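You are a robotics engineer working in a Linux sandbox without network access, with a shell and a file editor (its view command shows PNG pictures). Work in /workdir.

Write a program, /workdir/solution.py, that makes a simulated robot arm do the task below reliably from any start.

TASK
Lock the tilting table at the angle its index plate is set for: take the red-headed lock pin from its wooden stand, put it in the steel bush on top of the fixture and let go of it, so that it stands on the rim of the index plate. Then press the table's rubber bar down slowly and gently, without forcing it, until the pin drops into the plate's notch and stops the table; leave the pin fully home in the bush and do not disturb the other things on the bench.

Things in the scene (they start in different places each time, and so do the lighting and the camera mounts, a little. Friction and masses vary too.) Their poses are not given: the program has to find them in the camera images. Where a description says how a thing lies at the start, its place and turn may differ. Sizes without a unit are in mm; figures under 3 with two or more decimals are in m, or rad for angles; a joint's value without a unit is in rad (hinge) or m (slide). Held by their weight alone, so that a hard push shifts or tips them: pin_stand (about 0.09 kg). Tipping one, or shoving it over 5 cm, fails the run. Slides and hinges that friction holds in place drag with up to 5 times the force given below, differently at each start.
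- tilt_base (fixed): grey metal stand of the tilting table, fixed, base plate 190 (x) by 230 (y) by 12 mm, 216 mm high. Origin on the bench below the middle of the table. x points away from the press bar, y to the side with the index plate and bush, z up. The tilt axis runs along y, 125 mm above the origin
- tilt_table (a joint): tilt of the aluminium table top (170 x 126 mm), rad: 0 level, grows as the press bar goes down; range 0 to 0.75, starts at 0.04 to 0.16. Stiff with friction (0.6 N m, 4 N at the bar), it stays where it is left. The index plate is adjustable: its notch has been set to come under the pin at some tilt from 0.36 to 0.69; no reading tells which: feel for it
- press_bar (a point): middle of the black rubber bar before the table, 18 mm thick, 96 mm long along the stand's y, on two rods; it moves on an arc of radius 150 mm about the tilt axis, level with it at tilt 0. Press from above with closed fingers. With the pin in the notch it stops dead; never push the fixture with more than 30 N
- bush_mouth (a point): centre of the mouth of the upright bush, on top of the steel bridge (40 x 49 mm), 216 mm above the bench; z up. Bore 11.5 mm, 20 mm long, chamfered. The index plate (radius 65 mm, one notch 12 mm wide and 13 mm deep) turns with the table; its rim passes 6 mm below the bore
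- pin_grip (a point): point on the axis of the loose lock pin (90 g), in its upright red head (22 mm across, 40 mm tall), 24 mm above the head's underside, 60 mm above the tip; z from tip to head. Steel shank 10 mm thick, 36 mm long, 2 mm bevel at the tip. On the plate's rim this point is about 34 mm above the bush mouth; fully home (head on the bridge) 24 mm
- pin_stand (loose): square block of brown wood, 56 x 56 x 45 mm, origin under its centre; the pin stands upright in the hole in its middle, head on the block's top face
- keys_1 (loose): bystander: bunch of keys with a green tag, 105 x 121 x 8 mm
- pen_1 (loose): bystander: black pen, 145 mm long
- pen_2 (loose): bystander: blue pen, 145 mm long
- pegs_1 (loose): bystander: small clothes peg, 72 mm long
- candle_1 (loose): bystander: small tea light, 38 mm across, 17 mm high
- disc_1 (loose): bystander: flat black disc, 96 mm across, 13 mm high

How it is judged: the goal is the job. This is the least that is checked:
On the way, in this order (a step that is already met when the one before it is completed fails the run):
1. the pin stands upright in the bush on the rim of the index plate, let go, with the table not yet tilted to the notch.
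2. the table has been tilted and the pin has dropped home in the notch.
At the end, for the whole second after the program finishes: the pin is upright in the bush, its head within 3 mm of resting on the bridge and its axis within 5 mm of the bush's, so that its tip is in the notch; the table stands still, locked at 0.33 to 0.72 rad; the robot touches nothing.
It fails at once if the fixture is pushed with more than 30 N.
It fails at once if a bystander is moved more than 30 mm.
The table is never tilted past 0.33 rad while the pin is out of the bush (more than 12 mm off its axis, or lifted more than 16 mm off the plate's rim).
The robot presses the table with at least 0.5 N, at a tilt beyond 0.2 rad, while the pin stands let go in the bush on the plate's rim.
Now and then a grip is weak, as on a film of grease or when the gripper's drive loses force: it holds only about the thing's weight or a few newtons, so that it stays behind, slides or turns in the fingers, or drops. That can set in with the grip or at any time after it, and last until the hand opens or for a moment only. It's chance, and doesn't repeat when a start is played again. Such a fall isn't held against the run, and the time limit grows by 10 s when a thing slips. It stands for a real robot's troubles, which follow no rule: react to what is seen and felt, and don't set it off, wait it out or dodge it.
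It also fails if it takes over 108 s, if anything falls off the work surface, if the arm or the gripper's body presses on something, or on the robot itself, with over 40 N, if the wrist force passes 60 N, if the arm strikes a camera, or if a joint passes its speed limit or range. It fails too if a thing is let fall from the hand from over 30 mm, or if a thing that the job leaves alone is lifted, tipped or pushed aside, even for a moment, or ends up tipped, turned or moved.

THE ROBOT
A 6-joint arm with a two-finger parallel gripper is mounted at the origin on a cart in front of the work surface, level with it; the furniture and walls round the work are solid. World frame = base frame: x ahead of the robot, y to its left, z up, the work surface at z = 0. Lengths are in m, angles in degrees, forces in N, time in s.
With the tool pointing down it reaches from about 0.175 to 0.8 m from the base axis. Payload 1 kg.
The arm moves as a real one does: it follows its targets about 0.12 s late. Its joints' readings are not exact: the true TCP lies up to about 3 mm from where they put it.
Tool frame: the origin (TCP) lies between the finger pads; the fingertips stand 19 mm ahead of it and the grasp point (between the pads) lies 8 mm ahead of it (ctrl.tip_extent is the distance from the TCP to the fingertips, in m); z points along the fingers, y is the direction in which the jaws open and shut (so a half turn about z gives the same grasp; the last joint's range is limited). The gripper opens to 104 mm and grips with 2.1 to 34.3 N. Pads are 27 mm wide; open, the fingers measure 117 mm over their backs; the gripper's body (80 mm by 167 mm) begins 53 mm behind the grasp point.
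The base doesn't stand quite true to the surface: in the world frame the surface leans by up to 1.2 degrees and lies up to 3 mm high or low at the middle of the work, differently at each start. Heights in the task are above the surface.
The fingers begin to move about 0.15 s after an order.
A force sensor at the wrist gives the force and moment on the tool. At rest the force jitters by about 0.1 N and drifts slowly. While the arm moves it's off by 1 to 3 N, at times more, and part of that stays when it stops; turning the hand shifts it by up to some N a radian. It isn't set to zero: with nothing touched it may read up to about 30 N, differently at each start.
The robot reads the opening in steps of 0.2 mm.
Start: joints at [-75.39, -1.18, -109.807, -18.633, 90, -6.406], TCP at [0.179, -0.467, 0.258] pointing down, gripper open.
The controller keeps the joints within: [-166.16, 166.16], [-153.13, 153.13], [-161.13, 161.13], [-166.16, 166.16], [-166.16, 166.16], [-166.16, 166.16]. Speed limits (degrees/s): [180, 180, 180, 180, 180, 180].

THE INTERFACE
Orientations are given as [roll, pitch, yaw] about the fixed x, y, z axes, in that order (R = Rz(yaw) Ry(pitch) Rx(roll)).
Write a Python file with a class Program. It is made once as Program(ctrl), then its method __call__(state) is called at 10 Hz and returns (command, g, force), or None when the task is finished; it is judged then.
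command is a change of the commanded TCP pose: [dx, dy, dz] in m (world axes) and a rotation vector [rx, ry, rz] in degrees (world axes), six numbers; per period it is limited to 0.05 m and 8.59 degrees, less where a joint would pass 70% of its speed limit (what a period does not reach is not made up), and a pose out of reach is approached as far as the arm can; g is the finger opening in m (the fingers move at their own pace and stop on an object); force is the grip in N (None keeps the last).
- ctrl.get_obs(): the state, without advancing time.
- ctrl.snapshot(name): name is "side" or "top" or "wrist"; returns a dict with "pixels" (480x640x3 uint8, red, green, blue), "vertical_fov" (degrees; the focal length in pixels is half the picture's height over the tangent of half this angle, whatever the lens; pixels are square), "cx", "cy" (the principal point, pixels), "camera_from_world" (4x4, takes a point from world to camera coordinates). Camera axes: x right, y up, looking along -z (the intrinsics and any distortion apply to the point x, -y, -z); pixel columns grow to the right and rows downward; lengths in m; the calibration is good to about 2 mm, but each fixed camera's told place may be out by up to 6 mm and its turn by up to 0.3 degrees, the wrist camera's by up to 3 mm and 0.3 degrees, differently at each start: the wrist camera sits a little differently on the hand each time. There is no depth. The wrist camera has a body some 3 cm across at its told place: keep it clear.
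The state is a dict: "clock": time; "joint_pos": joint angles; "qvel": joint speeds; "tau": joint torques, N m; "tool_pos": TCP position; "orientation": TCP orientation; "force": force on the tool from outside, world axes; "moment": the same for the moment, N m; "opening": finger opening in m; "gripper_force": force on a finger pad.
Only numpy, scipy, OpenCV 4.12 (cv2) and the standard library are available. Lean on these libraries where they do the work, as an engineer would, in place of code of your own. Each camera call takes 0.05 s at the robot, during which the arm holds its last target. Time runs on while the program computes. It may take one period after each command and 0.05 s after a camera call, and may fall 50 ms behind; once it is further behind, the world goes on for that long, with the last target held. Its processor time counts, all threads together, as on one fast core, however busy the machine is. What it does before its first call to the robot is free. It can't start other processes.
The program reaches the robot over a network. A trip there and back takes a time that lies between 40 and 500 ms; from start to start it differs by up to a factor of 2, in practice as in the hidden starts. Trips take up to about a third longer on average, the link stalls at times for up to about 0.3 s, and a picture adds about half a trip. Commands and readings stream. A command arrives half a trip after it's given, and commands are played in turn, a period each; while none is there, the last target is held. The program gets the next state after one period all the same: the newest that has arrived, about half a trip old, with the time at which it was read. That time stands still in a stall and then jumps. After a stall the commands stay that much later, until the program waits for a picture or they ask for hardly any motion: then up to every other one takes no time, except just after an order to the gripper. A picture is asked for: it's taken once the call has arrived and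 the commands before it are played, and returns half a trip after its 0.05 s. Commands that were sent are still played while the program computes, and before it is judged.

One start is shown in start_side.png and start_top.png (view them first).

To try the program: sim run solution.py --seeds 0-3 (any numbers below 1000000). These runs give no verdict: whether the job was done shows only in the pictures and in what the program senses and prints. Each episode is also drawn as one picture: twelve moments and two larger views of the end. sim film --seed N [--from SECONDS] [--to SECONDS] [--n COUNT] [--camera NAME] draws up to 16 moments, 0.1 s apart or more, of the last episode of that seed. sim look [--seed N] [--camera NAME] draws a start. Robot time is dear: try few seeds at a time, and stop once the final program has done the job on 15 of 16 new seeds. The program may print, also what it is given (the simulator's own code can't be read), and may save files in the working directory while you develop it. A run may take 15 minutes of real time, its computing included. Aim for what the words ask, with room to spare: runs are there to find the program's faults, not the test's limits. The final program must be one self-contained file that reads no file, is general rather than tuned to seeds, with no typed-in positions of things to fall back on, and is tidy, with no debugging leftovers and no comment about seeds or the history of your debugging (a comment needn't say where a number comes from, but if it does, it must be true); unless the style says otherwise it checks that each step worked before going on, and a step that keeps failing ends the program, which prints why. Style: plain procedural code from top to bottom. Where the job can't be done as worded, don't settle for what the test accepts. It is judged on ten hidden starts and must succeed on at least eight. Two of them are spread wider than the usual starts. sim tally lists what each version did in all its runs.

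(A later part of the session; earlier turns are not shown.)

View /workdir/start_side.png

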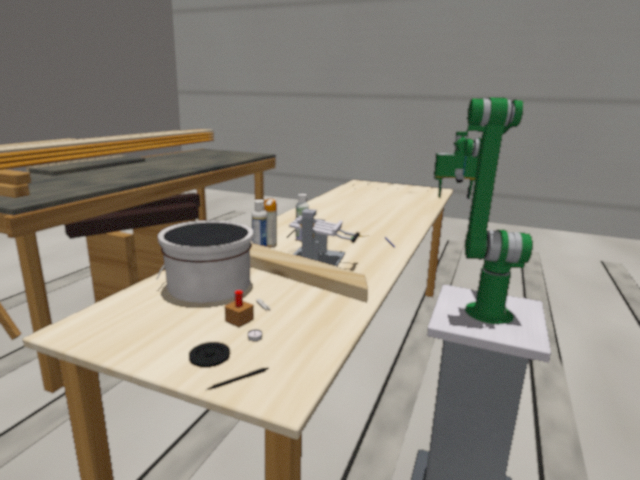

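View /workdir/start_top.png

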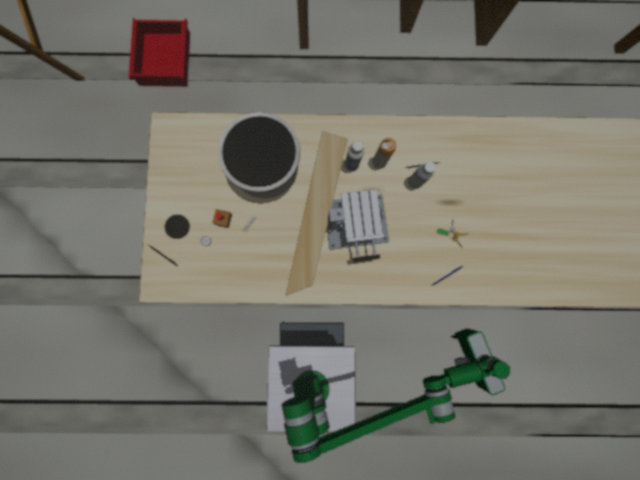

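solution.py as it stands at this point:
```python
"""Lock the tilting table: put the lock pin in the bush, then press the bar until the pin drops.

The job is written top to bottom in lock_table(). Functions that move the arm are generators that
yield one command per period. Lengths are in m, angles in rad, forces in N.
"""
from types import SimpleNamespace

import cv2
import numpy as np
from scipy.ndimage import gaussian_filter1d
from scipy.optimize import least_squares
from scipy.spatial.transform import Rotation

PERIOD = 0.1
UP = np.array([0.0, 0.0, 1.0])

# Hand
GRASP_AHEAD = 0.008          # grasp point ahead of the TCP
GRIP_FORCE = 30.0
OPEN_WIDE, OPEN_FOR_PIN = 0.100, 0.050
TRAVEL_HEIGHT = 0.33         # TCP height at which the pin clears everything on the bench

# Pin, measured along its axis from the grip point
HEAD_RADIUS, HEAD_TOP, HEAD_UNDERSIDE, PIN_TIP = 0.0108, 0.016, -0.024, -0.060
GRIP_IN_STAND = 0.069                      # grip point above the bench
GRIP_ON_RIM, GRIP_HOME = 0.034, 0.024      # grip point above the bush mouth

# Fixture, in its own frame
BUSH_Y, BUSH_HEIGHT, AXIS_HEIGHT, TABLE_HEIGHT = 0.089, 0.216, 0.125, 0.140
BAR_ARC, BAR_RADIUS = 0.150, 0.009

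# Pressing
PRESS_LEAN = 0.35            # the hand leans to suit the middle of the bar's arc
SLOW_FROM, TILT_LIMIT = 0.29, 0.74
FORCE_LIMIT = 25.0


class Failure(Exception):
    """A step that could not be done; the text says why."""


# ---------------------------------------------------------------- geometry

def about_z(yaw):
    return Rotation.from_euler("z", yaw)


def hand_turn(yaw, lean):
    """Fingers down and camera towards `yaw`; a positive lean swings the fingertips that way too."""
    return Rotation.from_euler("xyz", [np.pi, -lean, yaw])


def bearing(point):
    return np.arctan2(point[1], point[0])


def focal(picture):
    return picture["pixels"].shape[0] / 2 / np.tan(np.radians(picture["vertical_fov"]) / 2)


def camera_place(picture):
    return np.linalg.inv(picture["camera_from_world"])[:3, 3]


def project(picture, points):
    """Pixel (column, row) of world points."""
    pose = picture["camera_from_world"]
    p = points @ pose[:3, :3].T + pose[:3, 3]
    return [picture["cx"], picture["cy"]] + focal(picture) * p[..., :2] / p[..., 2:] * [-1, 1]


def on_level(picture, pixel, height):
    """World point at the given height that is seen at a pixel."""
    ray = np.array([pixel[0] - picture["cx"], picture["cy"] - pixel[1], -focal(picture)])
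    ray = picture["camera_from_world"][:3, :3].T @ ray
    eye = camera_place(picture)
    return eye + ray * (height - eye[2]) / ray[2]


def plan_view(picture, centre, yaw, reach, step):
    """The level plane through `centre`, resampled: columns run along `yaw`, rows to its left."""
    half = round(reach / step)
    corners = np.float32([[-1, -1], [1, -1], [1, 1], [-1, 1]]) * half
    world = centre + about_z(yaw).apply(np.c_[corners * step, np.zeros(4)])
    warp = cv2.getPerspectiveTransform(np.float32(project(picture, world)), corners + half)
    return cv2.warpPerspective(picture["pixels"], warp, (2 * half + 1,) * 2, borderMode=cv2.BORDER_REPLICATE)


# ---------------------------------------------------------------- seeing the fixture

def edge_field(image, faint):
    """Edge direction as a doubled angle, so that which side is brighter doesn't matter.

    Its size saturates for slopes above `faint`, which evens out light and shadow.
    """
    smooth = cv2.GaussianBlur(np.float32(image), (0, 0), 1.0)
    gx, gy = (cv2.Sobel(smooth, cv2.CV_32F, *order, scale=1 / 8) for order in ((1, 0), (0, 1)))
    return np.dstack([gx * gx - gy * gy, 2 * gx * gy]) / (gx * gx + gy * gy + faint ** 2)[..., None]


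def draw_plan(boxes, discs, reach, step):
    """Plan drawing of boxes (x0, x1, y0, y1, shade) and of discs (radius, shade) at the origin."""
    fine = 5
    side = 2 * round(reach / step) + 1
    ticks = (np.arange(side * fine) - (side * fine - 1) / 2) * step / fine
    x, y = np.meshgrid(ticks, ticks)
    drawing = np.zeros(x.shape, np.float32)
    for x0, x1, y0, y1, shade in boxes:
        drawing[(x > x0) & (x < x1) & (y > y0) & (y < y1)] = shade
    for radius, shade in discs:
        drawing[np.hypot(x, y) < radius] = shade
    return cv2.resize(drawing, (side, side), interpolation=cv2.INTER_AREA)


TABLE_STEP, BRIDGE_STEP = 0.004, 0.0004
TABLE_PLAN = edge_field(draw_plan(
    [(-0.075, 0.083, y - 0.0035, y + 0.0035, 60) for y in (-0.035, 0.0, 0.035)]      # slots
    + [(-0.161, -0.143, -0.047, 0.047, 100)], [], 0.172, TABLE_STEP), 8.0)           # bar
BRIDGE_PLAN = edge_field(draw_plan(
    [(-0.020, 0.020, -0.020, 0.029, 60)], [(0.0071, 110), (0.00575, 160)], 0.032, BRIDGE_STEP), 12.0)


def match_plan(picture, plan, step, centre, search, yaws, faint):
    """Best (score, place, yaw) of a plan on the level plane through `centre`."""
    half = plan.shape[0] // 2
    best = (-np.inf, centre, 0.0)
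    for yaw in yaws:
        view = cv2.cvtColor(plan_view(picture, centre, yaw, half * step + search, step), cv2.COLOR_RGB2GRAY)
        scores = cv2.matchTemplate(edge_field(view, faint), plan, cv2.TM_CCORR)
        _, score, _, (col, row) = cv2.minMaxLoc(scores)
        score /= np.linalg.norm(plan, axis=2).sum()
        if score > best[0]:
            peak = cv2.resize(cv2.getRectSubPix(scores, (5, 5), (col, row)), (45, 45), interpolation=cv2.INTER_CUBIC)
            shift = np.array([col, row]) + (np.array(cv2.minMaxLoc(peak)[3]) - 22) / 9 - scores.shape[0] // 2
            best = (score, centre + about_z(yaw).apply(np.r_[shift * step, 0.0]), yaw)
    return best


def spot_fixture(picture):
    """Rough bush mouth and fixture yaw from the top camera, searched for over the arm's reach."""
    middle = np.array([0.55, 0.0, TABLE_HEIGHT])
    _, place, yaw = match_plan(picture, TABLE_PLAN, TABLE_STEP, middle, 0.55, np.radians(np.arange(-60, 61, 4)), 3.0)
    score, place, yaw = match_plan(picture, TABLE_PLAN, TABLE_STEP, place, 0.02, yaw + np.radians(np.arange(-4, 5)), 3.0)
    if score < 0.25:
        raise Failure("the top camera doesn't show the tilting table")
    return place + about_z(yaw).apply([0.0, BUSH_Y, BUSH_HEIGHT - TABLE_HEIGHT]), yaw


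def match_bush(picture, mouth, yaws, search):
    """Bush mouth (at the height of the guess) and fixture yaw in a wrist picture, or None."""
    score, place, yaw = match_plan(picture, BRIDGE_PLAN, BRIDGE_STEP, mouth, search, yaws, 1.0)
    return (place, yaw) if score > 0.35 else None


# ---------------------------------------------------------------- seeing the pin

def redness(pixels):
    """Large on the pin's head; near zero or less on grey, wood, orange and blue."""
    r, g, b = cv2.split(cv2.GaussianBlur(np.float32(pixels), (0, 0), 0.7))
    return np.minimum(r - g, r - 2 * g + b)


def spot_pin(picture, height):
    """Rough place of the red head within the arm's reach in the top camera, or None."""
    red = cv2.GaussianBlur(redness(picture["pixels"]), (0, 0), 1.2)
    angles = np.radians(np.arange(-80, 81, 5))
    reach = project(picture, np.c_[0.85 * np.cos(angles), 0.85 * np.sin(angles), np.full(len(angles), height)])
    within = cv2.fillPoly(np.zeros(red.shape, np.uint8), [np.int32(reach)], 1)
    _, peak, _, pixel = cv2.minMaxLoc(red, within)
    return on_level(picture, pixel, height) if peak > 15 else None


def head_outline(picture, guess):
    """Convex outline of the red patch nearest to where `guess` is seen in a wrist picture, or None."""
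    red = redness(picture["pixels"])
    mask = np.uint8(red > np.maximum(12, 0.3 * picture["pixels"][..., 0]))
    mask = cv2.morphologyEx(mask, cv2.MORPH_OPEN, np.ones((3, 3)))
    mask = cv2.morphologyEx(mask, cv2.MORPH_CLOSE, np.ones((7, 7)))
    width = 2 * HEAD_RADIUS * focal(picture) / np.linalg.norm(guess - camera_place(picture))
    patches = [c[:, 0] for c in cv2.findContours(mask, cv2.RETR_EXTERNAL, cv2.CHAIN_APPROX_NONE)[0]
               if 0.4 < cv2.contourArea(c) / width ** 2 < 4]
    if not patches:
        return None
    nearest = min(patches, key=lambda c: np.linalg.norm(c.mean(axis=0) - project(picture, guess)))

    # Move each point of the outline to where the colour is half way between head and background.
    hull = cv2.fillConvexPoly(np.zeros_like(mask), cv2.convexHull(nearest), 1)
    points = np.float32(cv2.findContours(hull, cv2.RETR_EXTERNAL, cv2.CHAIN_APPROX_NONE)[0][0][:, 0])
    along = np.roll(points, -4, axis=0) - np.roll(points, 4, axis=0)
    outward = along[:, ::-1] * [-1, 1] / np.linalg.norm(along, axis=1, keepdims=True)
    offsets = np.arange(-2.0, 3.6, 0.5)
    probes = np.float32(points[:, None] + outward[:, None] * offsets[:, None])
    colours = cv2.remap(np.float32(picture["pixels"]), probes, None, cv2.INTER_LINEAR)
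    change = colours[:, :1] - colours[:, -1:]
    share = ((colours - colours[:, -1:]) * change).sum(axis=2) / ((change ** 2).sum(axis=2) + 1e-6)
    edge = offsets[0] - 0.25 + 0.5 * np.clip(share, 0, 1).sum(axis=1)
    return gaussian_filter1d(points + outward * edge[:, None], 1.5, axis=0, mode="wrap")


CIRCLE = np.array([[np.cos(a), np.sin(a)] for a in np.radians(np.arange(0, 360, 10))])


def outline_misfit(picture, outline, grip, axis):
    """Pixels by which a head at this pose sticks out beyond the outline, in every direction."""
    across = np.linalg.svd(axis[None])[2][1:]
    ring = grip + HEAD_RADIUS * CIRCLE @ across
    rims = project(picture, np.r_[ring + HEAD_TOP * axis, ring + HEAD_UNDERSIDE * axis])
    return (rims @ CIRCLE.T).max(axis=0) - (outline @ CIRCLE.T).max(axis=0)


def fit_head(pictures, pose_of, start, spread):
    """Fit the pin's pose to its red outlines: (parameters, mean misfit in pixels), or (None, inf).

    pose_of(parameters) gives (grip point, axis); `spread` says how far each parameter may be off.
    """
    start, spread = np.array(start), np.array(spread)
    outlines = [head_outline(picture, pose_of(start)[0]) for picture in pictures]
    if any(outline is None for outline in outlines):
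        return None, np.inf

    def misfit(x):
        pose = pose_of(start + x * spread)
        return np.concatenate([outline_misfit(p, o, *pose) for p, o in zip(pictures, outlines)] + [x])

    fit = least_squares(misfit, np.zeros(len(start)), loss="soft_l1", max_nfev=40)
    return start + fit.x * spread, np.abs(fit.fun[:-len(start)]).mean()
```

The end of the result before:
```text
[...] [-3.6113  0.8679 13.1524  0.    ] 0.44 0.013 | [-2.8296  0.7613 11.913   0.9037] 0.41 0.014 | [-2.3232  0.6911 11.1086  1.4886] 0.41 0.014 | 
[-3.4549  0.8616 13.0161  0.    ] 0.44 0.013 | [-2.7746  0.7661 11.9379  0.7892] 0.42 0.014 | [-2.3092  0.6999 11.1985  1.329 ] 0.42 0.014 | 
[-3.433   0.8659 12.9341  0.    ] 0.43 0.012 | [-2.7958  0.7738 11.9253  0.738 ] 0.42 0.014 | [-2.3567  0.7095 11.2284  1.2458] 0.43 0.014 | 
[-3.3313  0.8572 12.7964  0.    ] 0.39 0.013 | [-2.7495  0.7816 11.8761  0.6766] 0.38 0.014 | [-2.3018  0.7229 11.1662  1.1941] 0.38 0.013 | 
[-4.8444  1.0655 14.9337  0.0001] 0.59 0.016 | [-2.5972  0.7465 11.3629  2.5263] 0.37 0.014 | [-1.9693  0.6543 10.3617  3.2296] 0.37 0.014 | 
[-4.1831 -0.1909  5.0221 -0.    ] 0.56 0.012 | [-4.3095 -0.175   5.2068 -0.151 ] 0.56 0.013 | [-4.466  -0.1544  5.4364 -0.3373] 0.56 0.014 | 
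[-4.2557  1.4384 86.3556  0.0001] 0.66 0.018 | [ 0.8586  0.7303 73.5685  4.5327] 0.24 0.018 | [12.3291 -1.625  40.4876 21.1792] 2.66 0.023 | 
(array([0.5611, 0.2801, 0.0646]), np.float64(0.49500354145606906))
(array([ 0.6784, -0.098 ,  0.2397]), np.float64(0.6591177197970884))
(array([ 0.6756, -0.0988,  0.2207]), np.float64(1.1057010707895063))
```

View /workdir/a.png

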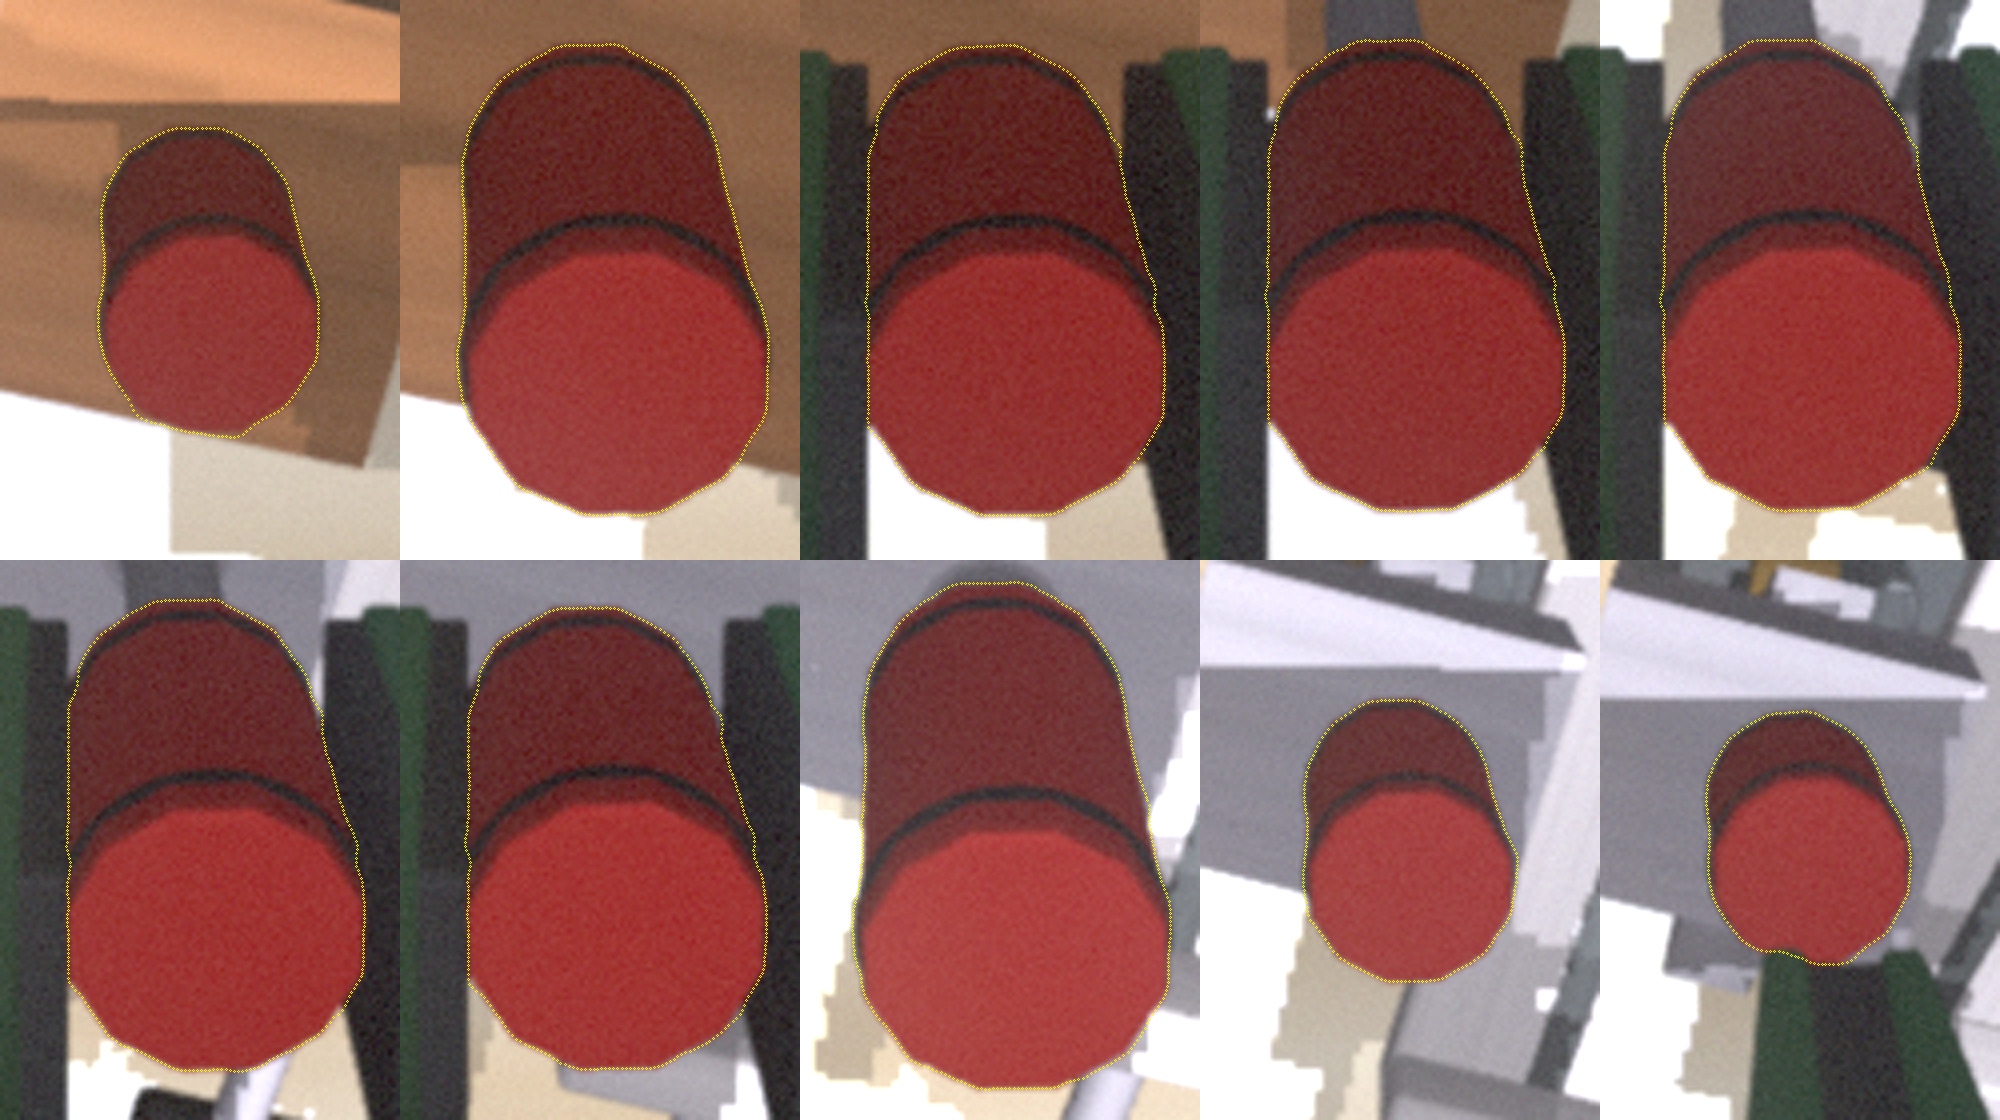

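```bash
cd /workdir; python3 - <<'E'
s=open('solution.py').read()
s=s.replace('score < 0.25','score < 0.45').replace('score > 0.35','score > 0.42').replace('FORCE_LIMIT = 25.0','FORCE_LIMIT = 26.5\nFORCE_RISE = 3.0             # above the running friction: the table may have stopped')
s=s.replace("TRAVEL_HEIGHT =","PICK_LEAN = -0.52            # for a fallen pin, so that it can be turned upright afterwards\nTRAVEL_HEIGHT =")
s+='''

def heading_axis(heading, slope):
    return np.array([np.cos(heading) * np.cos(slope), np.sin(heading) * np.cos(slope), np.sin(slope)])


def fit_upright_pin(pictures, guess):
    """Grip point of an upright pin, or None."""
    grip, misfit = fit_head(pictures, lambda x: (x, UP), guess, [0.05] * 3)
    return grip if misfit < 1.5 else None


def fit_lying_pin(pictures, guess):
    """(grip point, axis from tip to head) of a pin on its side, or None."""
    middle = (HEAD_TOP + HEAD_UNDERSIDE) / 2

    def pose_of(x):
        axis = heading_axis(x[3], x[4])
        return x[:3] - middle * axis, axis

    x, misfit = min((fit_head(pictures, pose_of, np.r_[guess, heading, 0.0], [0.05, 0.05, 0.05, 1.0, 0.1])
                     for heading in np.radians([0, 60, 120])), key=lambda fit: fit[1])
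    if misfit > 2.0:
        return None

    def shank_contrast(pose):
        grip, axis = pose
        line = grip + np.linspace(PIN_TIP + 0.004, HEAD_UNDERSIDE - 0.012, 12)[:, None] * axis
        strips = line + np.array([-0.009, -0.002, 0.002, 0.009])[:, None, None] * np.cross(axis, UP)
        colours = np.float32([cv2.remap(p["pixels"], np.float32(project(p, strips)), None, cv2.INTER_LINEAR)
                              for p in pictures])
        flanks = np.linalg.norm(colours[:, [0, 3]] - colours[:, [1, 2]], axis=-1)
        return np.median(flanks.min(axis=1))

    return max(pose_of(x), pose_of(np.r_[x[:3], x[3] + np.pi, -x[4]]), key=shank_contrast)


def held_pose(arm, hold):
    """World grip point and axis of the held pin.

    `hold` is its grip point in the tool frame, then the hand's lean at which it hangs upright.
    """
    turn = measured_turn(arm)
    return arm.state["tool_pos"] + turn.apply(hold[:3]), turn.apply([np.sin(hold[3]), 0.0, -np.cos(hold[3])])


def held_tip(arm, hold):
    grip, axis = held_pose(arm, hold)
    return grip + PIN_TIP * axis


def see_hold(arm, picture, hold, turn_spread=0.02):
    """How the pin sits in the fingers of the resting hand now, or None if it isn't held."""
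    if not 0.017 < arm.state["opening"] < 0.026:
        return None
    hold, misfit = fit_head([picture], lambda x: held_pose(arm, x), hold, [0.02, 0.02, 0.02, turn_spread])
    return hold if misfit < 3.0 else None


def head_level(picture, mouth):
    """Height of the red head above the bush as the side camera has it (for comparing), or None."""
    low, high = project(picture, mouth + np.outer([0.0, 0.05], UP))
    col, row = np.int32((low + high) / 2)
    red = redness(picture["pixels"])[row - 16:row + 17, col - 10:col + 11]
    if red.size == 0 or red.max() < 20:
        return None
    rows = np.clip(red / red.max() - 0.25, 0, 0.25).sum(axis=1)
    return 0.05 * (low[1] - (row - 16 + np.average(np.arange(len(rows)), weights=rows))) / (low[1] - high[1])


# ---------------------------------------------------------------- moving

def measured_turn(arm):
    return Rotation.from_euler("xyz", arm.state["orientation"], degrees=True)


def step_to(arm, place, yaw=None, lean=None):
    """One period: command the hand to this pose."""
    arm.yaw = arm.yaw if yaw is None else yaw
    arm.lean = arm.lean if lean is None else lean
    turn = hand_turn(arm.yaw, arm.lean)
    change = np.r_[place - arm.place, (turn * arm.turn.inv()).as_rotvec(degrees=True)]
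    arm.place, arm.turn = np.array(place), turn
    arm.last_clock = arm.state["clock"]
    yield change, arm.opening, GRIP_FORCE


def stay(arm, periods=1):
    for _ in range(periods):
        yield np.zeros(6), arm.opening, GRIP_FORCE


def stalled(arm):
    """True if no new reading has come since the last step."""
    return arm.state["clock"] <= arm.last_clock


def move(arm, goal, yaw=None, lean=None, via=None, speed=0.4):
    """Smooth move, straight or bent towards `via`. `speed` is about the peak speed."""
    start = arm.place
    via = (start + goal) / 2 if via is None else via
    angles = np.array([arm.yaw, arm.lean])
    swing = np.array([arm.yaw if yaw is None else yaw, arm.lean if lean is None else lean]) - angles
    length = np.linalg.norm(via - start) + np.linalg.norm(goal - via)
    seconds = max(1.5 * length / speed, 2.2 * np.sqrt(length), np.linalg.norm(swing) * 1.1)
    count = int(seconds / PERIOD) + 1
    for u in np.arange(1, count + 1) / count:
        u = u * u * (3 - 2 * u)
        yield from step_to(arm, (1 - u) ** 2 * start + 2 * u * (1 - u) * via + u * u * goal, *(angles + u * swing))


def travel(arm, goal, yaw, lean=0.0):
    """Move to a distant goal above everything on the bench."""
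    if max(arm.place[2], goal[2]) < TRAVEL_HEIGHT - 0.04:
        yield from move(arm, np.r_[arm.place[:2], TRAVEL_HEIGHT])
    lower = min(arm.place, goal, key=lambda p: p[2])
    via = np.r_[lower[:2], TRAVEL_HEIGHT + 0.02] if lower[2] < TRAVEL_HEIGHT - 0.04 else None
    yield from move(arm, goal, yaw, lean, via)


def settle(arm):
    """Wait until the free hand is at rest at its target, then count on from where it really is."""
    yield from stay(arm, 3)
    for waited in range(25):
        error = np.linalg.norm(arm.state["tool_pos"] - arm.place)
        if np.abs(arm.state["qvel"]).max() < 0.4 and error < (0.006 if waited < 12 else 0.04):
            arm.place, arm.turn = arm.state["tool_pos"].copy(), measured_turn(arm)
            return
        yield from stay(arm)
    raise Failure(f"the hand stays {error * 1000:.0f} mm from its target")


def resting_force(arm):
    readings = []
    for _ in range(3):
        yield from stay(arm)
        readings.append(arm.state["force"])
    return np.mean(readings, axis=0)


def set_fingers(arm, opening):
    """Open or close the fingers and wait until they have stopped."""
    arm.opening = opening
    seen = []
    for _ in range(25):
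        yield from stay(arm)
        seen.append(arm.state["opening"])
        arrived = abs(seen[-1] - opening) < 0.002 or (opening == 0 and arm.state["gripper_force"] > GRIP_FORCE / 2)
        if len(seen) > 2 and arrived and np.ptp(seen[-2:]) < 0.0005:
            return


def give_way(force, slack):
    """Step for one period that eases a sideways force larger than `slack`."""
    size = np.linalg.norm(force)
    return force / max(size, 1e-9) * np.clip(size - slack, 0.0, 6.0) * 0.0003 * PERIOD


def look_pose(point, yaw, lean=0.0, aside=0.0, distance=0.10):
    """TCP place from which the wrist camera sees a point clear of the fingers."""
    return point - hand_turn(yaw, lean).apply([0.025, aside, distance + 0.06 * np.sin(lean)])


def look_twice(arm, point, yaw, lean=0.0, distance=0.10):
    """Two wrist pictures of a point from either side, the nearer side first."""
    places = [look_pose(point, yaw, lean, aside, distance) for aside in (-0.035, 0.035)]
    first, second = sorted(places, key=lambda place: np.linalg.norm(place - arm.place))
    if np.linalg.norm(first[:2] - arm.place[:2]) > 0.08:
        yield from travel(arm, first, yaw, lean)
    else:
        yield from move(arm, first, yaw, lean)
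    yield from settle(arm)
    pictures = [arm.ctrl.snapshot("wrist")]
    yield from move(arm, second)
    yield from settle(arm)
    return pictures + [arm.ctrl.snapshot("wrist")]


# ---------------------------------------------------------------- the steps of the job

def survey_bush(arm, mouth, yaw, lean=0.0):
    """Bush mouth and fixture yaw from two wrist pictures."""
    for distance in (0.10, 0.12, 0.09):
        pictures = yield from look_twice(arm, mouth, yaw, lean, distance)
        found = [match_bush(p, mouth, yaw + np.radians(np.arange(-5, 5.1, 1)), 0.03) for p in pictures]
        if None in found:
            continue
        eyes = [camera_place(p) for p in pictures]
        rays = [place - eye for (place, _), eye in zip(found, eyes)]
        reach = np.linalg.lstsq(np.c_[rays[0], -rays[1]], eyes[1] - eyes[0], rcond=None)[0]
        ends = [eye + length * ray for eye, length, ray in zip(eyes, reach, rays)]
        if np.linalg.norm(ends[0] - ends[1]) < 0.003 and abs(ends[0][2] - BUSH_HEIGHT) < 0.02:
            return np.mean(ends, axis=0), np.mean([found_yaw for _, found_yaw in found])
    raise Failure("the wrist camera doesn't find the bush")


def find_fallen_pin(arm, mouth, yaw):
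    """Rough place of a pin that has left the hand: the arm clears the top camera's view, then looks."""
    yield from travel(arm, np.r_[arm.home[:2], TRAVEL_HEIGHT], yaw)
    yield from settle(arm)
    place = spot_pin(arm.ctrl.snapshot("top"), HEAD_RADIUS)
    if place is None:
        raise Failure("the pin has fallen out of sight")
    pictures = yield from look_twice(arm, place, yaw, distance=TRAVEL_HEIGHT - place[2])
    place, _ = fit_head(pictures, lambda x: (x, UP), place, [0.2] * 3)
    if place is None:
        raise Failure("the wrist camera doesn't find the fallen pin")
    x, y, _ = about_z(-yaw).apply(place - mouth)
    if place[2] < TABLE_HEIGHT and -0.20 < x < 0.14 and -0.23 < y < 0.08:
        raise Failure("the pin has fallen too close to the fixture for the hand to reach")
    return place


def pick_pin(arm, guess, yaw):
    """Grasp the pin's head and lift it a little. Returns its hold, or None after putting it back."""
    arm.opening = OPEN_WIDE
    pictures = yield from look_twice(arm, guess, yaw)
    grip, lean, hang = fit_upright_pin(pictures, guess), 0.0, 0.0
    if grip is None or abs(grip[2] - GRIP_IN_STAND) > 0.02:
        lying = fit_lying_pin(pictures, guess)
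        if lying is None:
            raise Failure("the pin is neither seen in its stand nor lying on its side")
        grip, axis = lying
        grip = grip + 0.006 * UP        # the leaning fingertips reach lower than the pin's axis
        arm_yaw = bearing(grip) - 0.1
        yaw = arm_yaw + np.clip((bearing(axis) - arm_yaw + np.pi) % (2 * np.pi) - np.pi, -2.75, 2.75)
        lean, hang = PICK_LEAN, np.pi / 2 + PICK_LEAN - np.arcsin(axis[2])
        yield from move(arm, grip + 0.14 * UP, yaw, lean)

    arm.opening = OPEN_FOR_PIN
    goal = grip - hand_turn(yaw, lean).apply([0.0, 0.0, GRASP_AHEAD])
    yield from move(arm, goal + 0.04 * UP, yaw, lean, speed=0.15)
    yield from settle(arm)
    zero = arm.state["force"]
    speed = 0.04 if lean == 0 else 0.015
    while arm.place[2] > goal[2] + 1e-6:
        if np.linalg.norm(arm.state["force"] - zero) > 6.0:
            blocked = arm.state["tool_pos"][2] - goal[2] > 0.008
            yield from move(arm, np.r_[goal[:2], arm.state["tool_pos"][2] + (0.05 if blocked else 0.001)])
            if blocked:
                print("the hand touched something on the way down to the pin")
                return None
            break
        yield from step_to(arm, np.r_[goal[:2], max(goal[2], arm.place[2] - speed * PERIOD)])
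    yield from stay(arm, 2)
    yield from set_fingers(arm, 0.0)

    # The lift leaves the shank in the stand's hole, so a pin that slips stays where it was.
    bottom = arm.place
    hold = see_hold(arm, arm.ctrl.snapshot("wrist"), [0.0, 0.0, GRASP_AHEAD, hang], 0.02 if lean == 0 else 0.1)
    if hold is not None:
        yield from move(arm, bottom + 0.018 * UP, speed=0.05)
        yield from settle(arm)
        lifted = see_hold(arm, arm.ctrl.snapshot("wrist"), hold)
        if lifted is not None and np.linalg.norm(lifted[:3] - hold[:3]) < 0.003:
            return lifted
        yield from move(arm, bottom, speed=0.04)
    print("the grip on the pin didn't hold")
    yield from set_fingers(arm, OPEN_FOR_PIN)
    yield from move(arm, bottom + 0.07 * UP, speed=0.15)
    return None


def lower_into_bush(arm, hold, mouth):
    """Feel the pin down from just above the mouth, giving way sideways, until it meets something."""
    zero = yield from resting_force(arm)
    to_tip = held_tip(arm, hold) - arm.state["tool_pos"]
    rim_depth = -(GRIP_ON_RIM + PIN_TIP)
    pressed = 0
    for _ in range(120):
        force = arm.state["force"] - zero
        depth = mouth[2] - (arm.place + to_tip)[2]
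        pressed = pressed + 1 if force[2] > 2.5 else 0
        if pressed > (1 if depth > rim_depth - 0.005 else 10) or depth > rim_depth + 0.006:
            break
        speed = 0.012 if 0.005 < depth < rim_depth - 0.005 else 0.005
        if force[2] > 2.0:
            speed = np.clip((4.0 - force[2]) * 0.0005, -0.003, 0.001)
        if stalled(arm):
            yield from stay(arm)
        else:
            yield from step_to(arm, arm.place - speed * PERIOD * UP + give_way(force * [1, 1, 0], 1.0))
    yield from move(arm, np.r_[arm.place[:2], max(arm.place[2], arm.state["tool_pos"][2])])
    yield from stay(arm, 3)


def insert_pin(arm, hold, mouth, yaw):
    """Carry the pin to the bush, set it on the plate's rim and let go. Ends early if the pin is lost."""
    yield from move(arm, arm.place + 0.035 * UP, speed=0.1)
    if abs(hold[3]) > 0.3:
        # The camera's errors cancel only if it sees bush and pin with the hand turned the same way.
        yield from move(arm, np.r_[arm.place[:2], TRAVEL_HEIGHT])
        mouth, _ = yield from survey_bush(arm, mouth, yaw, hold[3])

    for shift in ([0, 0], [0.003, 0], [-0.003, 0], [0, 0.003], [0, -0.003]):
        yield from travel(arm, look_pose(mouth, yaw, hold[3], distance=0.11), yaw, hold[3])
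        yield from settle(arm)
        picture = arm.ctrl.snapshot("wrist")
        hold = see_hold(arm, picture, hold)
        if hold is None:
            return
        target, _ = match_bush(picture, mouth, [yaw], 0.006) or (mouth, yaw)
        target = target + about_z(yaw).apply(np.r_[shift, 0.0])

        # Bring the tip just above the mouth, looking again in case the pin moves in the fingers.
        for _ in range(3):
            goal = target + 0.006 * UP - hand_turn(yaw, hold[3]).apply(hold[:3]) - PIN_TIP * UP
            via = np.r_[arm.place[:2], goal[2] + 0.03] if arm.place[2] < goal[2] + 0.01 and hold[3] > 0.3 else None
            yield from move(arm, goal, yaw, hold[3], via, speed=0.12)
            yield from settle(arm)
            hold = see_hold(arm, arm.ctrl.snapshot("wrist"), hold)
            if hold is None:
                return
            miss = target - held_tip(arm, hold)
            if np.linalg.norm(miss[:2]) < 0.0015:
                break
        yield from step_to(arm, arm.place + miss * [1, 1, 0])
        above = arm.place
        yield from lower_into_bush(arm, hold, target)

        hold = see_hold(arm, arm.ctrl.snapshot("wrist"), hold)
        if hold is None:
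            return
        tip = held_tip(arm, hold) - target
        if tip[2] < -0.015 and np.linalg.norm(tip[:2]) < 0.007:
            yield from set_fingers(arm, OPEN_FOR_PIN)
            return
        print(f"the pin went only {-tip[2] * 1000:.0f} mm into the bush")
        yield from move(arm, above + 0.015 * UP, speed=0.04)
    raise Failure("the pin doesn't go into the bush")


def pin_height_in_bush(arm, mouth, yaw):
    """Height of the pin's grip point above the mouth, or None if it isn't standing in the bush."""
    pictures = yield from look_twice(arm, mouth + GRIP_ON_RIM * UP, yaw, distance=0.09)
    grip = fit_upright_pin(pictures, mouth + GRIP_ON_RIM * UP)
    if grip is None or np.linalg.norm((grip - mouth)[:2]) > 0.007:
        return None
    return grip[2] - mouth[2]


def press_bar(arm, mouth, yaw, tilt):
    """Press the bar down its arc, from a tilt clear of it, until the table stops. Returns that tilt."""
    pivot = mouth + about_z(yaw).apply([0.0, -BUSH_Y, AXIS_HEIGHT - BUSH_HEIGHT])
    to_bar = hand_turn(yaw, PRESS_LEAN).apply([0.0, 0.0, arm.ctrl.tip_extent + BAR_RADIUS])

    def inward(angle):
        return heading_axis(yaw, angle)

    def onward(angle):
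        return heading_axis(yaw, angle - np.pi / 2)

    arm.opening = 0.0
    start = pivot - BAR_ARC * inward(tilt) - to_bar
    yield from travel(arm, start + 0.02 * UP, yaw, PRESS_LEAN)
    yield from move(arm, start, speed=0.05)
    yield from settle(arm)
    level = head_level(arm.ctrl.snapshot("side"), mouth)
    zero = yield from resting_force(arm)

    friction = []
    drift = np.zeros(3)
    slow_from = max(SLOW_FROM, tilt + 0.08)
    while True:
        if stalled(arm):
            yield from stay(arm)
            continue
        force = arm.state["force"] - zero
        push, size = -force @ onward(tilt), np.linalg.norm(force)
        bar = arm.state["tool_pos"] + to_bar - pivot
        if np.arctan2(-bar[2], np.linalg.norm(bar[:2])) > TILT_LIMIT or arm.state["clock"] > 110:
            outcome = "the table went to the end of its travel and the pin didn't drop"
            break
        if size > FORCE_LIMIT or (tilt > slow_from and push > np.median(friction[-40:]) + FORCE_RISE):
            # A stiff spot feels like the stop at first: the side camera tells whether the pin is down.
            tilt -= 0.005
            yield from step_to(arm, pivot - BAR_ARC * inward(tilt) - to_bar + drift)
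            now = head_level(arm.ctrl.snapshot("side"), mouth)
            if level is None or now is None or level - now > 0.006:
                outcome = None
                break
            if size > FORCE_LIMIT:
                outcome = "the table won't go on without forcing it, and the pin hasn't dropped"
                break
            friction += [push] * 25
            yield from stay(arm)
            continue
        if push > 2.0 or not friction:
            friction.append(push)
        speed = np.clip((FORCE_LIMIT + 1 - size) * 0.0006, 0.0008, 0.003 if tilt > SLOW_FROM else 0.010)
        tilt += speed * PERIOD / BAR_ARC
        drift += give_way(force + push * onward(tilt), 1.5)
        drift *= min(1.0, 0.006 / max(np.linalg.norm(drift), 1e-9))
        yield from step_to(arm, pivot - BAR_ARC * inward(tilt) - to_bar + drift)

    yield from move(arm, arm.place - 0.03 * onward(PRESS_LEAN), speed=0.06)
    if outcome:
        raise Failure(outcome)
    return tilt


def lock_table(arm):
    top = arm.ctrl.snapshot("top")
    mouth, yaw = spot_fixture(top)
    guess = spot_pin(top, GRIP_IN_STAND + HEAD_TOP / 2)
    if guess is None:
        raise Failure("the top camera doesn't show the pin")
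    mouth, yaw = yield from survey_bush(arm, mouth, yaw)

    for _ in range(5):
        if guess is None:
            guess = yield from find_fallen_pin(arm, mouth, yaw)
        hold = yield from pick_pin(arm, guess, yaw)
        if hold is None:
            continue
        yield from insert_pin(arm, hold, mouth, yaw)
        yield from move(arm, np.r_[arm.place[:2], TRAVEL_HEIGHT], speed=0.15)
        on_rim = yield from pin_height_in_bush(arm, mouth, yaw)
        if on_rim is not None:
            break
        print("the pin slipped from the fingers")
        guess = None
    else:
        raise Failure("the pin could not be brought to the bush")
    if abs(on_rim - GRIP_ON_RIM) > 0.007:
        raise Failure(f"the pin stands {(on_rim - GRIP_ON_RIM) * 1000:+.0f} mm from the plate's rim")

    tilt = -0.01
    for _ in range(3):
        tilt = yield from press_bar(arm, mouth, yaw, tilt)
        height = yield from pin_height_in_bush(arm, mouth, yaw)
        if height is None:
            raise Failure("the pin is no longer seen in the bush")
        if on_rim - height > GRIP_ON_RIM - GRIP_HOME - 0.0025:
            print(f"locked at about {tilt:.2f} rad; the pin dropped {(on_rim - height) * 1000:.1f} mm")
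            return
        print("the table seemed to stop but the pin isn't home")
        tilt -= 0.10
    raise Failure("the pin doesn't drop home")


class Program:
    def __init__(self, ctrl):
        state = ctrl.get_obs()
        self.arm = SimpleNamespace(ctrl=ctrl, state=state, last_clock=-1.0, opening=OPEN_WIDE, lean=0.0,
                                   home=state["tool_pos"].copy(), place=state["tool_pos"].copy(),
                                   yaw=np.radians(state["orientation"][2]))
        self.arm.turn = measured_turn(self.arm)
        self.job = lock_table(self.arm)

    def __call__(self, state):
        self.arm.state = state
        try:
            return next(self.job, None)
        except Failure as reason:
            print(f"stopped: {reason}")
            return None
'''
open('solution.py','w').write(s)
E
cat > dbg.py <<'E'

import pickle, inspect
np.set_printoptions(precision=4,suppress=True,linewidth=200)
_P=Program; G={}
def _wrap(name):
    f=globals()[name]
    if inspect.isgeneratorfunction(f):
        def g(*a,**k):
            G['ph']=name; r=yield from f(*a,**k); print('%.1f'%G['arm'].state['clock'],name,r); return r
    else:
        def g(*a,**k):
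            r=f(*a,**k)
            if name=='fit_head': print('     fit',None if r[0] is None else r[0]*1000,'%.2f'%r[1])
            elif name=='match_plan': print('     match %.2f'%r[0],r[1],'%.1f'%np.degrees(r[2]))
            else: print('    ',name,r, '%.1f'%G['arm'].state['clock'])
            return r
    globals()[name]=g
for n in ['survey_bush','pick_pin','insert_pin','lower_into_bush','pin_height_in_bush','press_bar','find_fallen_pin','fit_head','match_plan','head_level']: _wrap(n)
class _C:
    def __init__(s,c): s.c=c; s.tip_extent=c.tip_extent; s.pics=[]
    def get_obs(s): return s.c.get_obs()
    def snapshot(s,n):
        p=s.c.snapshot(n); q=dict(p); q['name']=n; q['st']=G['arm'].state; s.pics.append(q); return p
class Program(_P):
    def __init__(s,c):
        s.c=_C(c); _P.__init__(s,s.c); G['arm']=s.arm; G['ph']=''; s.log=[]; s.tag='%d'%(abs(s.arm.state['force'][0])*1000); print('tag',s.tag)
    def __call__(s,st):
        s.log.append((st,s.arm.place.copy(),G['ph']))
        r=_P.__call__(s,st)
        if r is None: pickle.dump((s.log,s.c.pics),open(f'd/r_{s.tag}.pkl','wb'))
        return r
E
cat solution.py dbg.py > t.py; sim run t.py --seeds 0-2
```

```text
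seed 0: ran (70.83 s, 0.33 s of it while the program computed)
  peaks (forces smoothed over 0.04 s; joint_speed as a share of its limit): {'wrist_N': 11.15, 'joint_speed': 0.46}
  printed:
    tag 8385
         match 0.78 [ 0.6531 -0.2501  0.14  ] -16.0
         match 0.83 [ 0.6533 -0.2507  0.14  ] -18.0
         match 0.65 [ 0.677  -0.1666  0.216 ] -17.0
         match 0.61 [ 0.6764 -0.1673  0.216 ] -17.0
    5.0 survey_bush (array([ 0.6773, -0.167 ,  0.2186]), np.float64(-0.296705972839036))
         fit [463.8188 379.5318  77.6939] 0.74
         fit [-1.1722  1.5223  9.3078 28.676 ] 0.39
         fit [-0.9864  1.4052  8.8358 35.4986] 0.37
    15.1 pick_pin [-0.001   0.0014  0.0088  0.0355]
         fit [-0.9282  1.9243  8.8877 36.658 ] 0.42
         match 0.73 [ 0.6774 -0.1672  0.2186] -17.0
         fit [-0.788   1.3572  8.6485 39.1085] 0.39
    25.4 lower_into_bush None
         fit [-0.8596  1.3968  8.5353 45.3247] 0.40
    the pin went only 1 mm into the bush
         fit [-0.7694  1.3957  8.5814 42.0545] 0.41
         match 0.75 [ 0.6774 -0.1671  0.2186] -17.0
         fit [-0.5189  1.2669  8.2523 42.5991] 0.40
    33.2 lower_into_bush None
         fit [-1.0746  1.4411  8.8973 43.7226] 0.40
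    the pin went only 1 mm into the bush
         fit [-0.7267  1.3664  8.5005 41.1742] 0.44
         match 0.73 [ 0.6774 -0.1672  0.2186] -17.0
         fit [-0.528   1.234   8.2367 42.6865] 0.41
    43.0 lower_into_bush None
         fit [-0.7697  1.3387  8.4539 41.3389] 0.38
    44.1 insert_pin None
         fit [ 677.3013 -167.3149  250.8614] 0.77
    47.8 pin_height_in_bush 0.03230993297919005
         head_level 0.01839646449933934 50.4
         head_level 0.009573345123768843 64.4
    65.6 press_bar 0.4656666666666665
         fit [ 679.2279 -168.1255  240.8078] 1.77
    69.2 pin_height_in_bush None
    stopped: the pin is no longer seen in the bush
seed 1: ran (78.22 s, 0.33 s of it while the program computed)
  peaks (forces smoothed over 0.04 s; joint_speed as a share of its limit): {'wrist_N': 10.69, 'joint_speed': 0.44}
  printed:
    tag 2416
         match 0.78 [ 0.619  -0.1277  0.14  ] 16.0
         match 0.83 [ 0.6186 -0.1278  0.14  ] 15.0
         match 0.87 [ 0.6004 -0.0486  0.216 ] 15.0
         match 0.90 [ 0.5997 -0.0489  0.216 ] 15.0
    4.5 survey_bush (array([ 0.6001, -0.0487,  0.2163]), np.float64(0.2617993877991494))
         fit [528.3889 310.0782  67.9614] 0.68
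         fit [-1.6503 -1.4759  8.7015 22.9373] 0.47
         fit [-1.2671 -1.4853  8.0519 35.5215] 0.32
    12.8 pick_pin [-0.0013 -0.0015  0.0081  0.0355]
         fit [-1.2551 -1.4356  8.381  34.2024] 0.34
         match 0.85 [ 0.5999 -0.0487  0.2163] 15.0
         fit [-1.3699 -1.4476  8.2884 34.4758] 0.33
    22.0 lower_into_bush None
         fit [-1.4455 -1.4614  8.2902 41.5023] 0.35
    the pin went only 5 mm into the bush
         fit [-1.1981 -1.5337  8.0271 37.6643] 0.34
         match 0.87 [ 0.6    -0.0487  0.2163] 15.0
         fit [-1.0388 -1.517   7.8425 38.7727] 0.35
         fit [-1.0865 -1.7362  7.9757 37.8638] 0.31
         fit [-1.2423 -1.5447  8.1013 36.5814] 0.31
    31.9 lower_into_bush None
         fit [-1.4138 -1.5072  7.9981 35.1918] 0.33
    the pin went only 2 mm into the bush
         fit [-1.1817 -1.7484  8.1782 35.2789] 0.31
         match 0.86 [ 0.6    -0.0487  0.2163] 15.0
         fit [-1.3593 -0.8903  7.954  35.2135] 0.34
         fit [-1.2207 -1.6805  8.1567 35.3641] 0.35
         fit [-1.3193 -1.6175  8.3032 33.6854] 0.35
    43.8 lower_into_bush None
         fit [-1.1368 -1.5008  7.9453 29.0888] 0.33
    44.6 insert_pin None
         fit [601.5162 -48.5545 248.7184] 1.06
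    47.6 pin_height_in_bush 0.03243443984671762
         head_level 0.03164151415591936 50.2
         head_level 0.03212601752988886 59.1
         head_level 0.020082088843227732 71.6
    72.7 press_bar 0.6026666666666666
         fit [603.0074 -48.0812 238.5939] 2.09
    76.7 pin_height_in_bush None
    stopped: the pin is no longer seen in the bush
seed 2: ran (72.39 s, 0.33 s of it while the program computed)
  peaks (forces smoothed over 0.04 s; joint_speed as a share of its limit): {'wrist_N': 10.3, 'joint_speed': 0.47}
  printed:
    tag 626
         match 0.77 [ 0.6088 -0.2753  0.14  ] -16.0
         match 0.78 [ 0.6088 -0.2753  0.14  ] -15.0
         match 0.92 [ 0.626  -0.1934  0.216 ] -14.0
         match 0.78 [ 0.6252 -0.1925  0.216 ] -14.0
    4.4 survey_bush (array([ 0.6251, -0.1929,  0.2139]), np.float64(-0.24434609527920612))
         fit [477.4348 354.4118  72.4781] 0.82
         fit [-1.0729  0.9803  8.4413 20.0529] 0.42
         fit [-1.1063  1.0428  8.5084 20.9483] 0.35
    14.3 pick_pin [-0.0011  0.001   0.0085  0.0209]
         fit [-0.971   1.5224  8.3536 23.1599] 0.41
         match 0.89 [ 0.6249 -0.193   0.2139] -14.0
         fit [-0.785   0.9235  8.1007 25.7317] 0.40
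    24.6 lower_into_bush None
         fit [-1.0783  1.0117  8.4406 33.0497] 0.36
    the pin went only 4 mm into the bush
         fit [-1.0399  1.0498  8.5394 23.8054] 0.35
         match 0.90 [ 0.6249 -0.193   0.2139] -14.0
         fit [-0.9217  0.9678  8.34   25.4529] 0.35
    32.4 lower_into_bush None
         fit [-1.1715  1.0189  8.5399 29.6082] 0.36
    the pin went only 2 mm into the bush
         fit [-0.954   0.963   8.3842 24.4548] 0.38
         match 0.90 [ 0.625  -0.193   0.2139] -14.0
         fit [-0.7333  0.9328  8.0534 26.4494] 0.38
    42.2 lower_into_bush None
         fit [-0.8621  0.941   8.0175 25.0856] 0.39
    43.2 insert_pin None
         fit [ 623.0401 -192.8115  246.453 ] 0.69
    46.8 pin_height_in_bush 0.032560331111211066
         head_level 0.022110448142261256 49.4
         head_level 0.013346124189663756 66.2
    67.3 press_bar 0.5236666666666665
         fit [ 626.9437 -194.1013  236.2234] 1.82
    70.7 pin_height_in_bush None
    stopped: the pin is no longer seen in the bush
seed 0 drawn, picture: /workdir/pics/film_9_0.png
seed 1 drawn, picture: /workdir/pics/film_9_1.png
seed 2 drawn, picture: /workdir/pics/film_9_2.png
3 run
```

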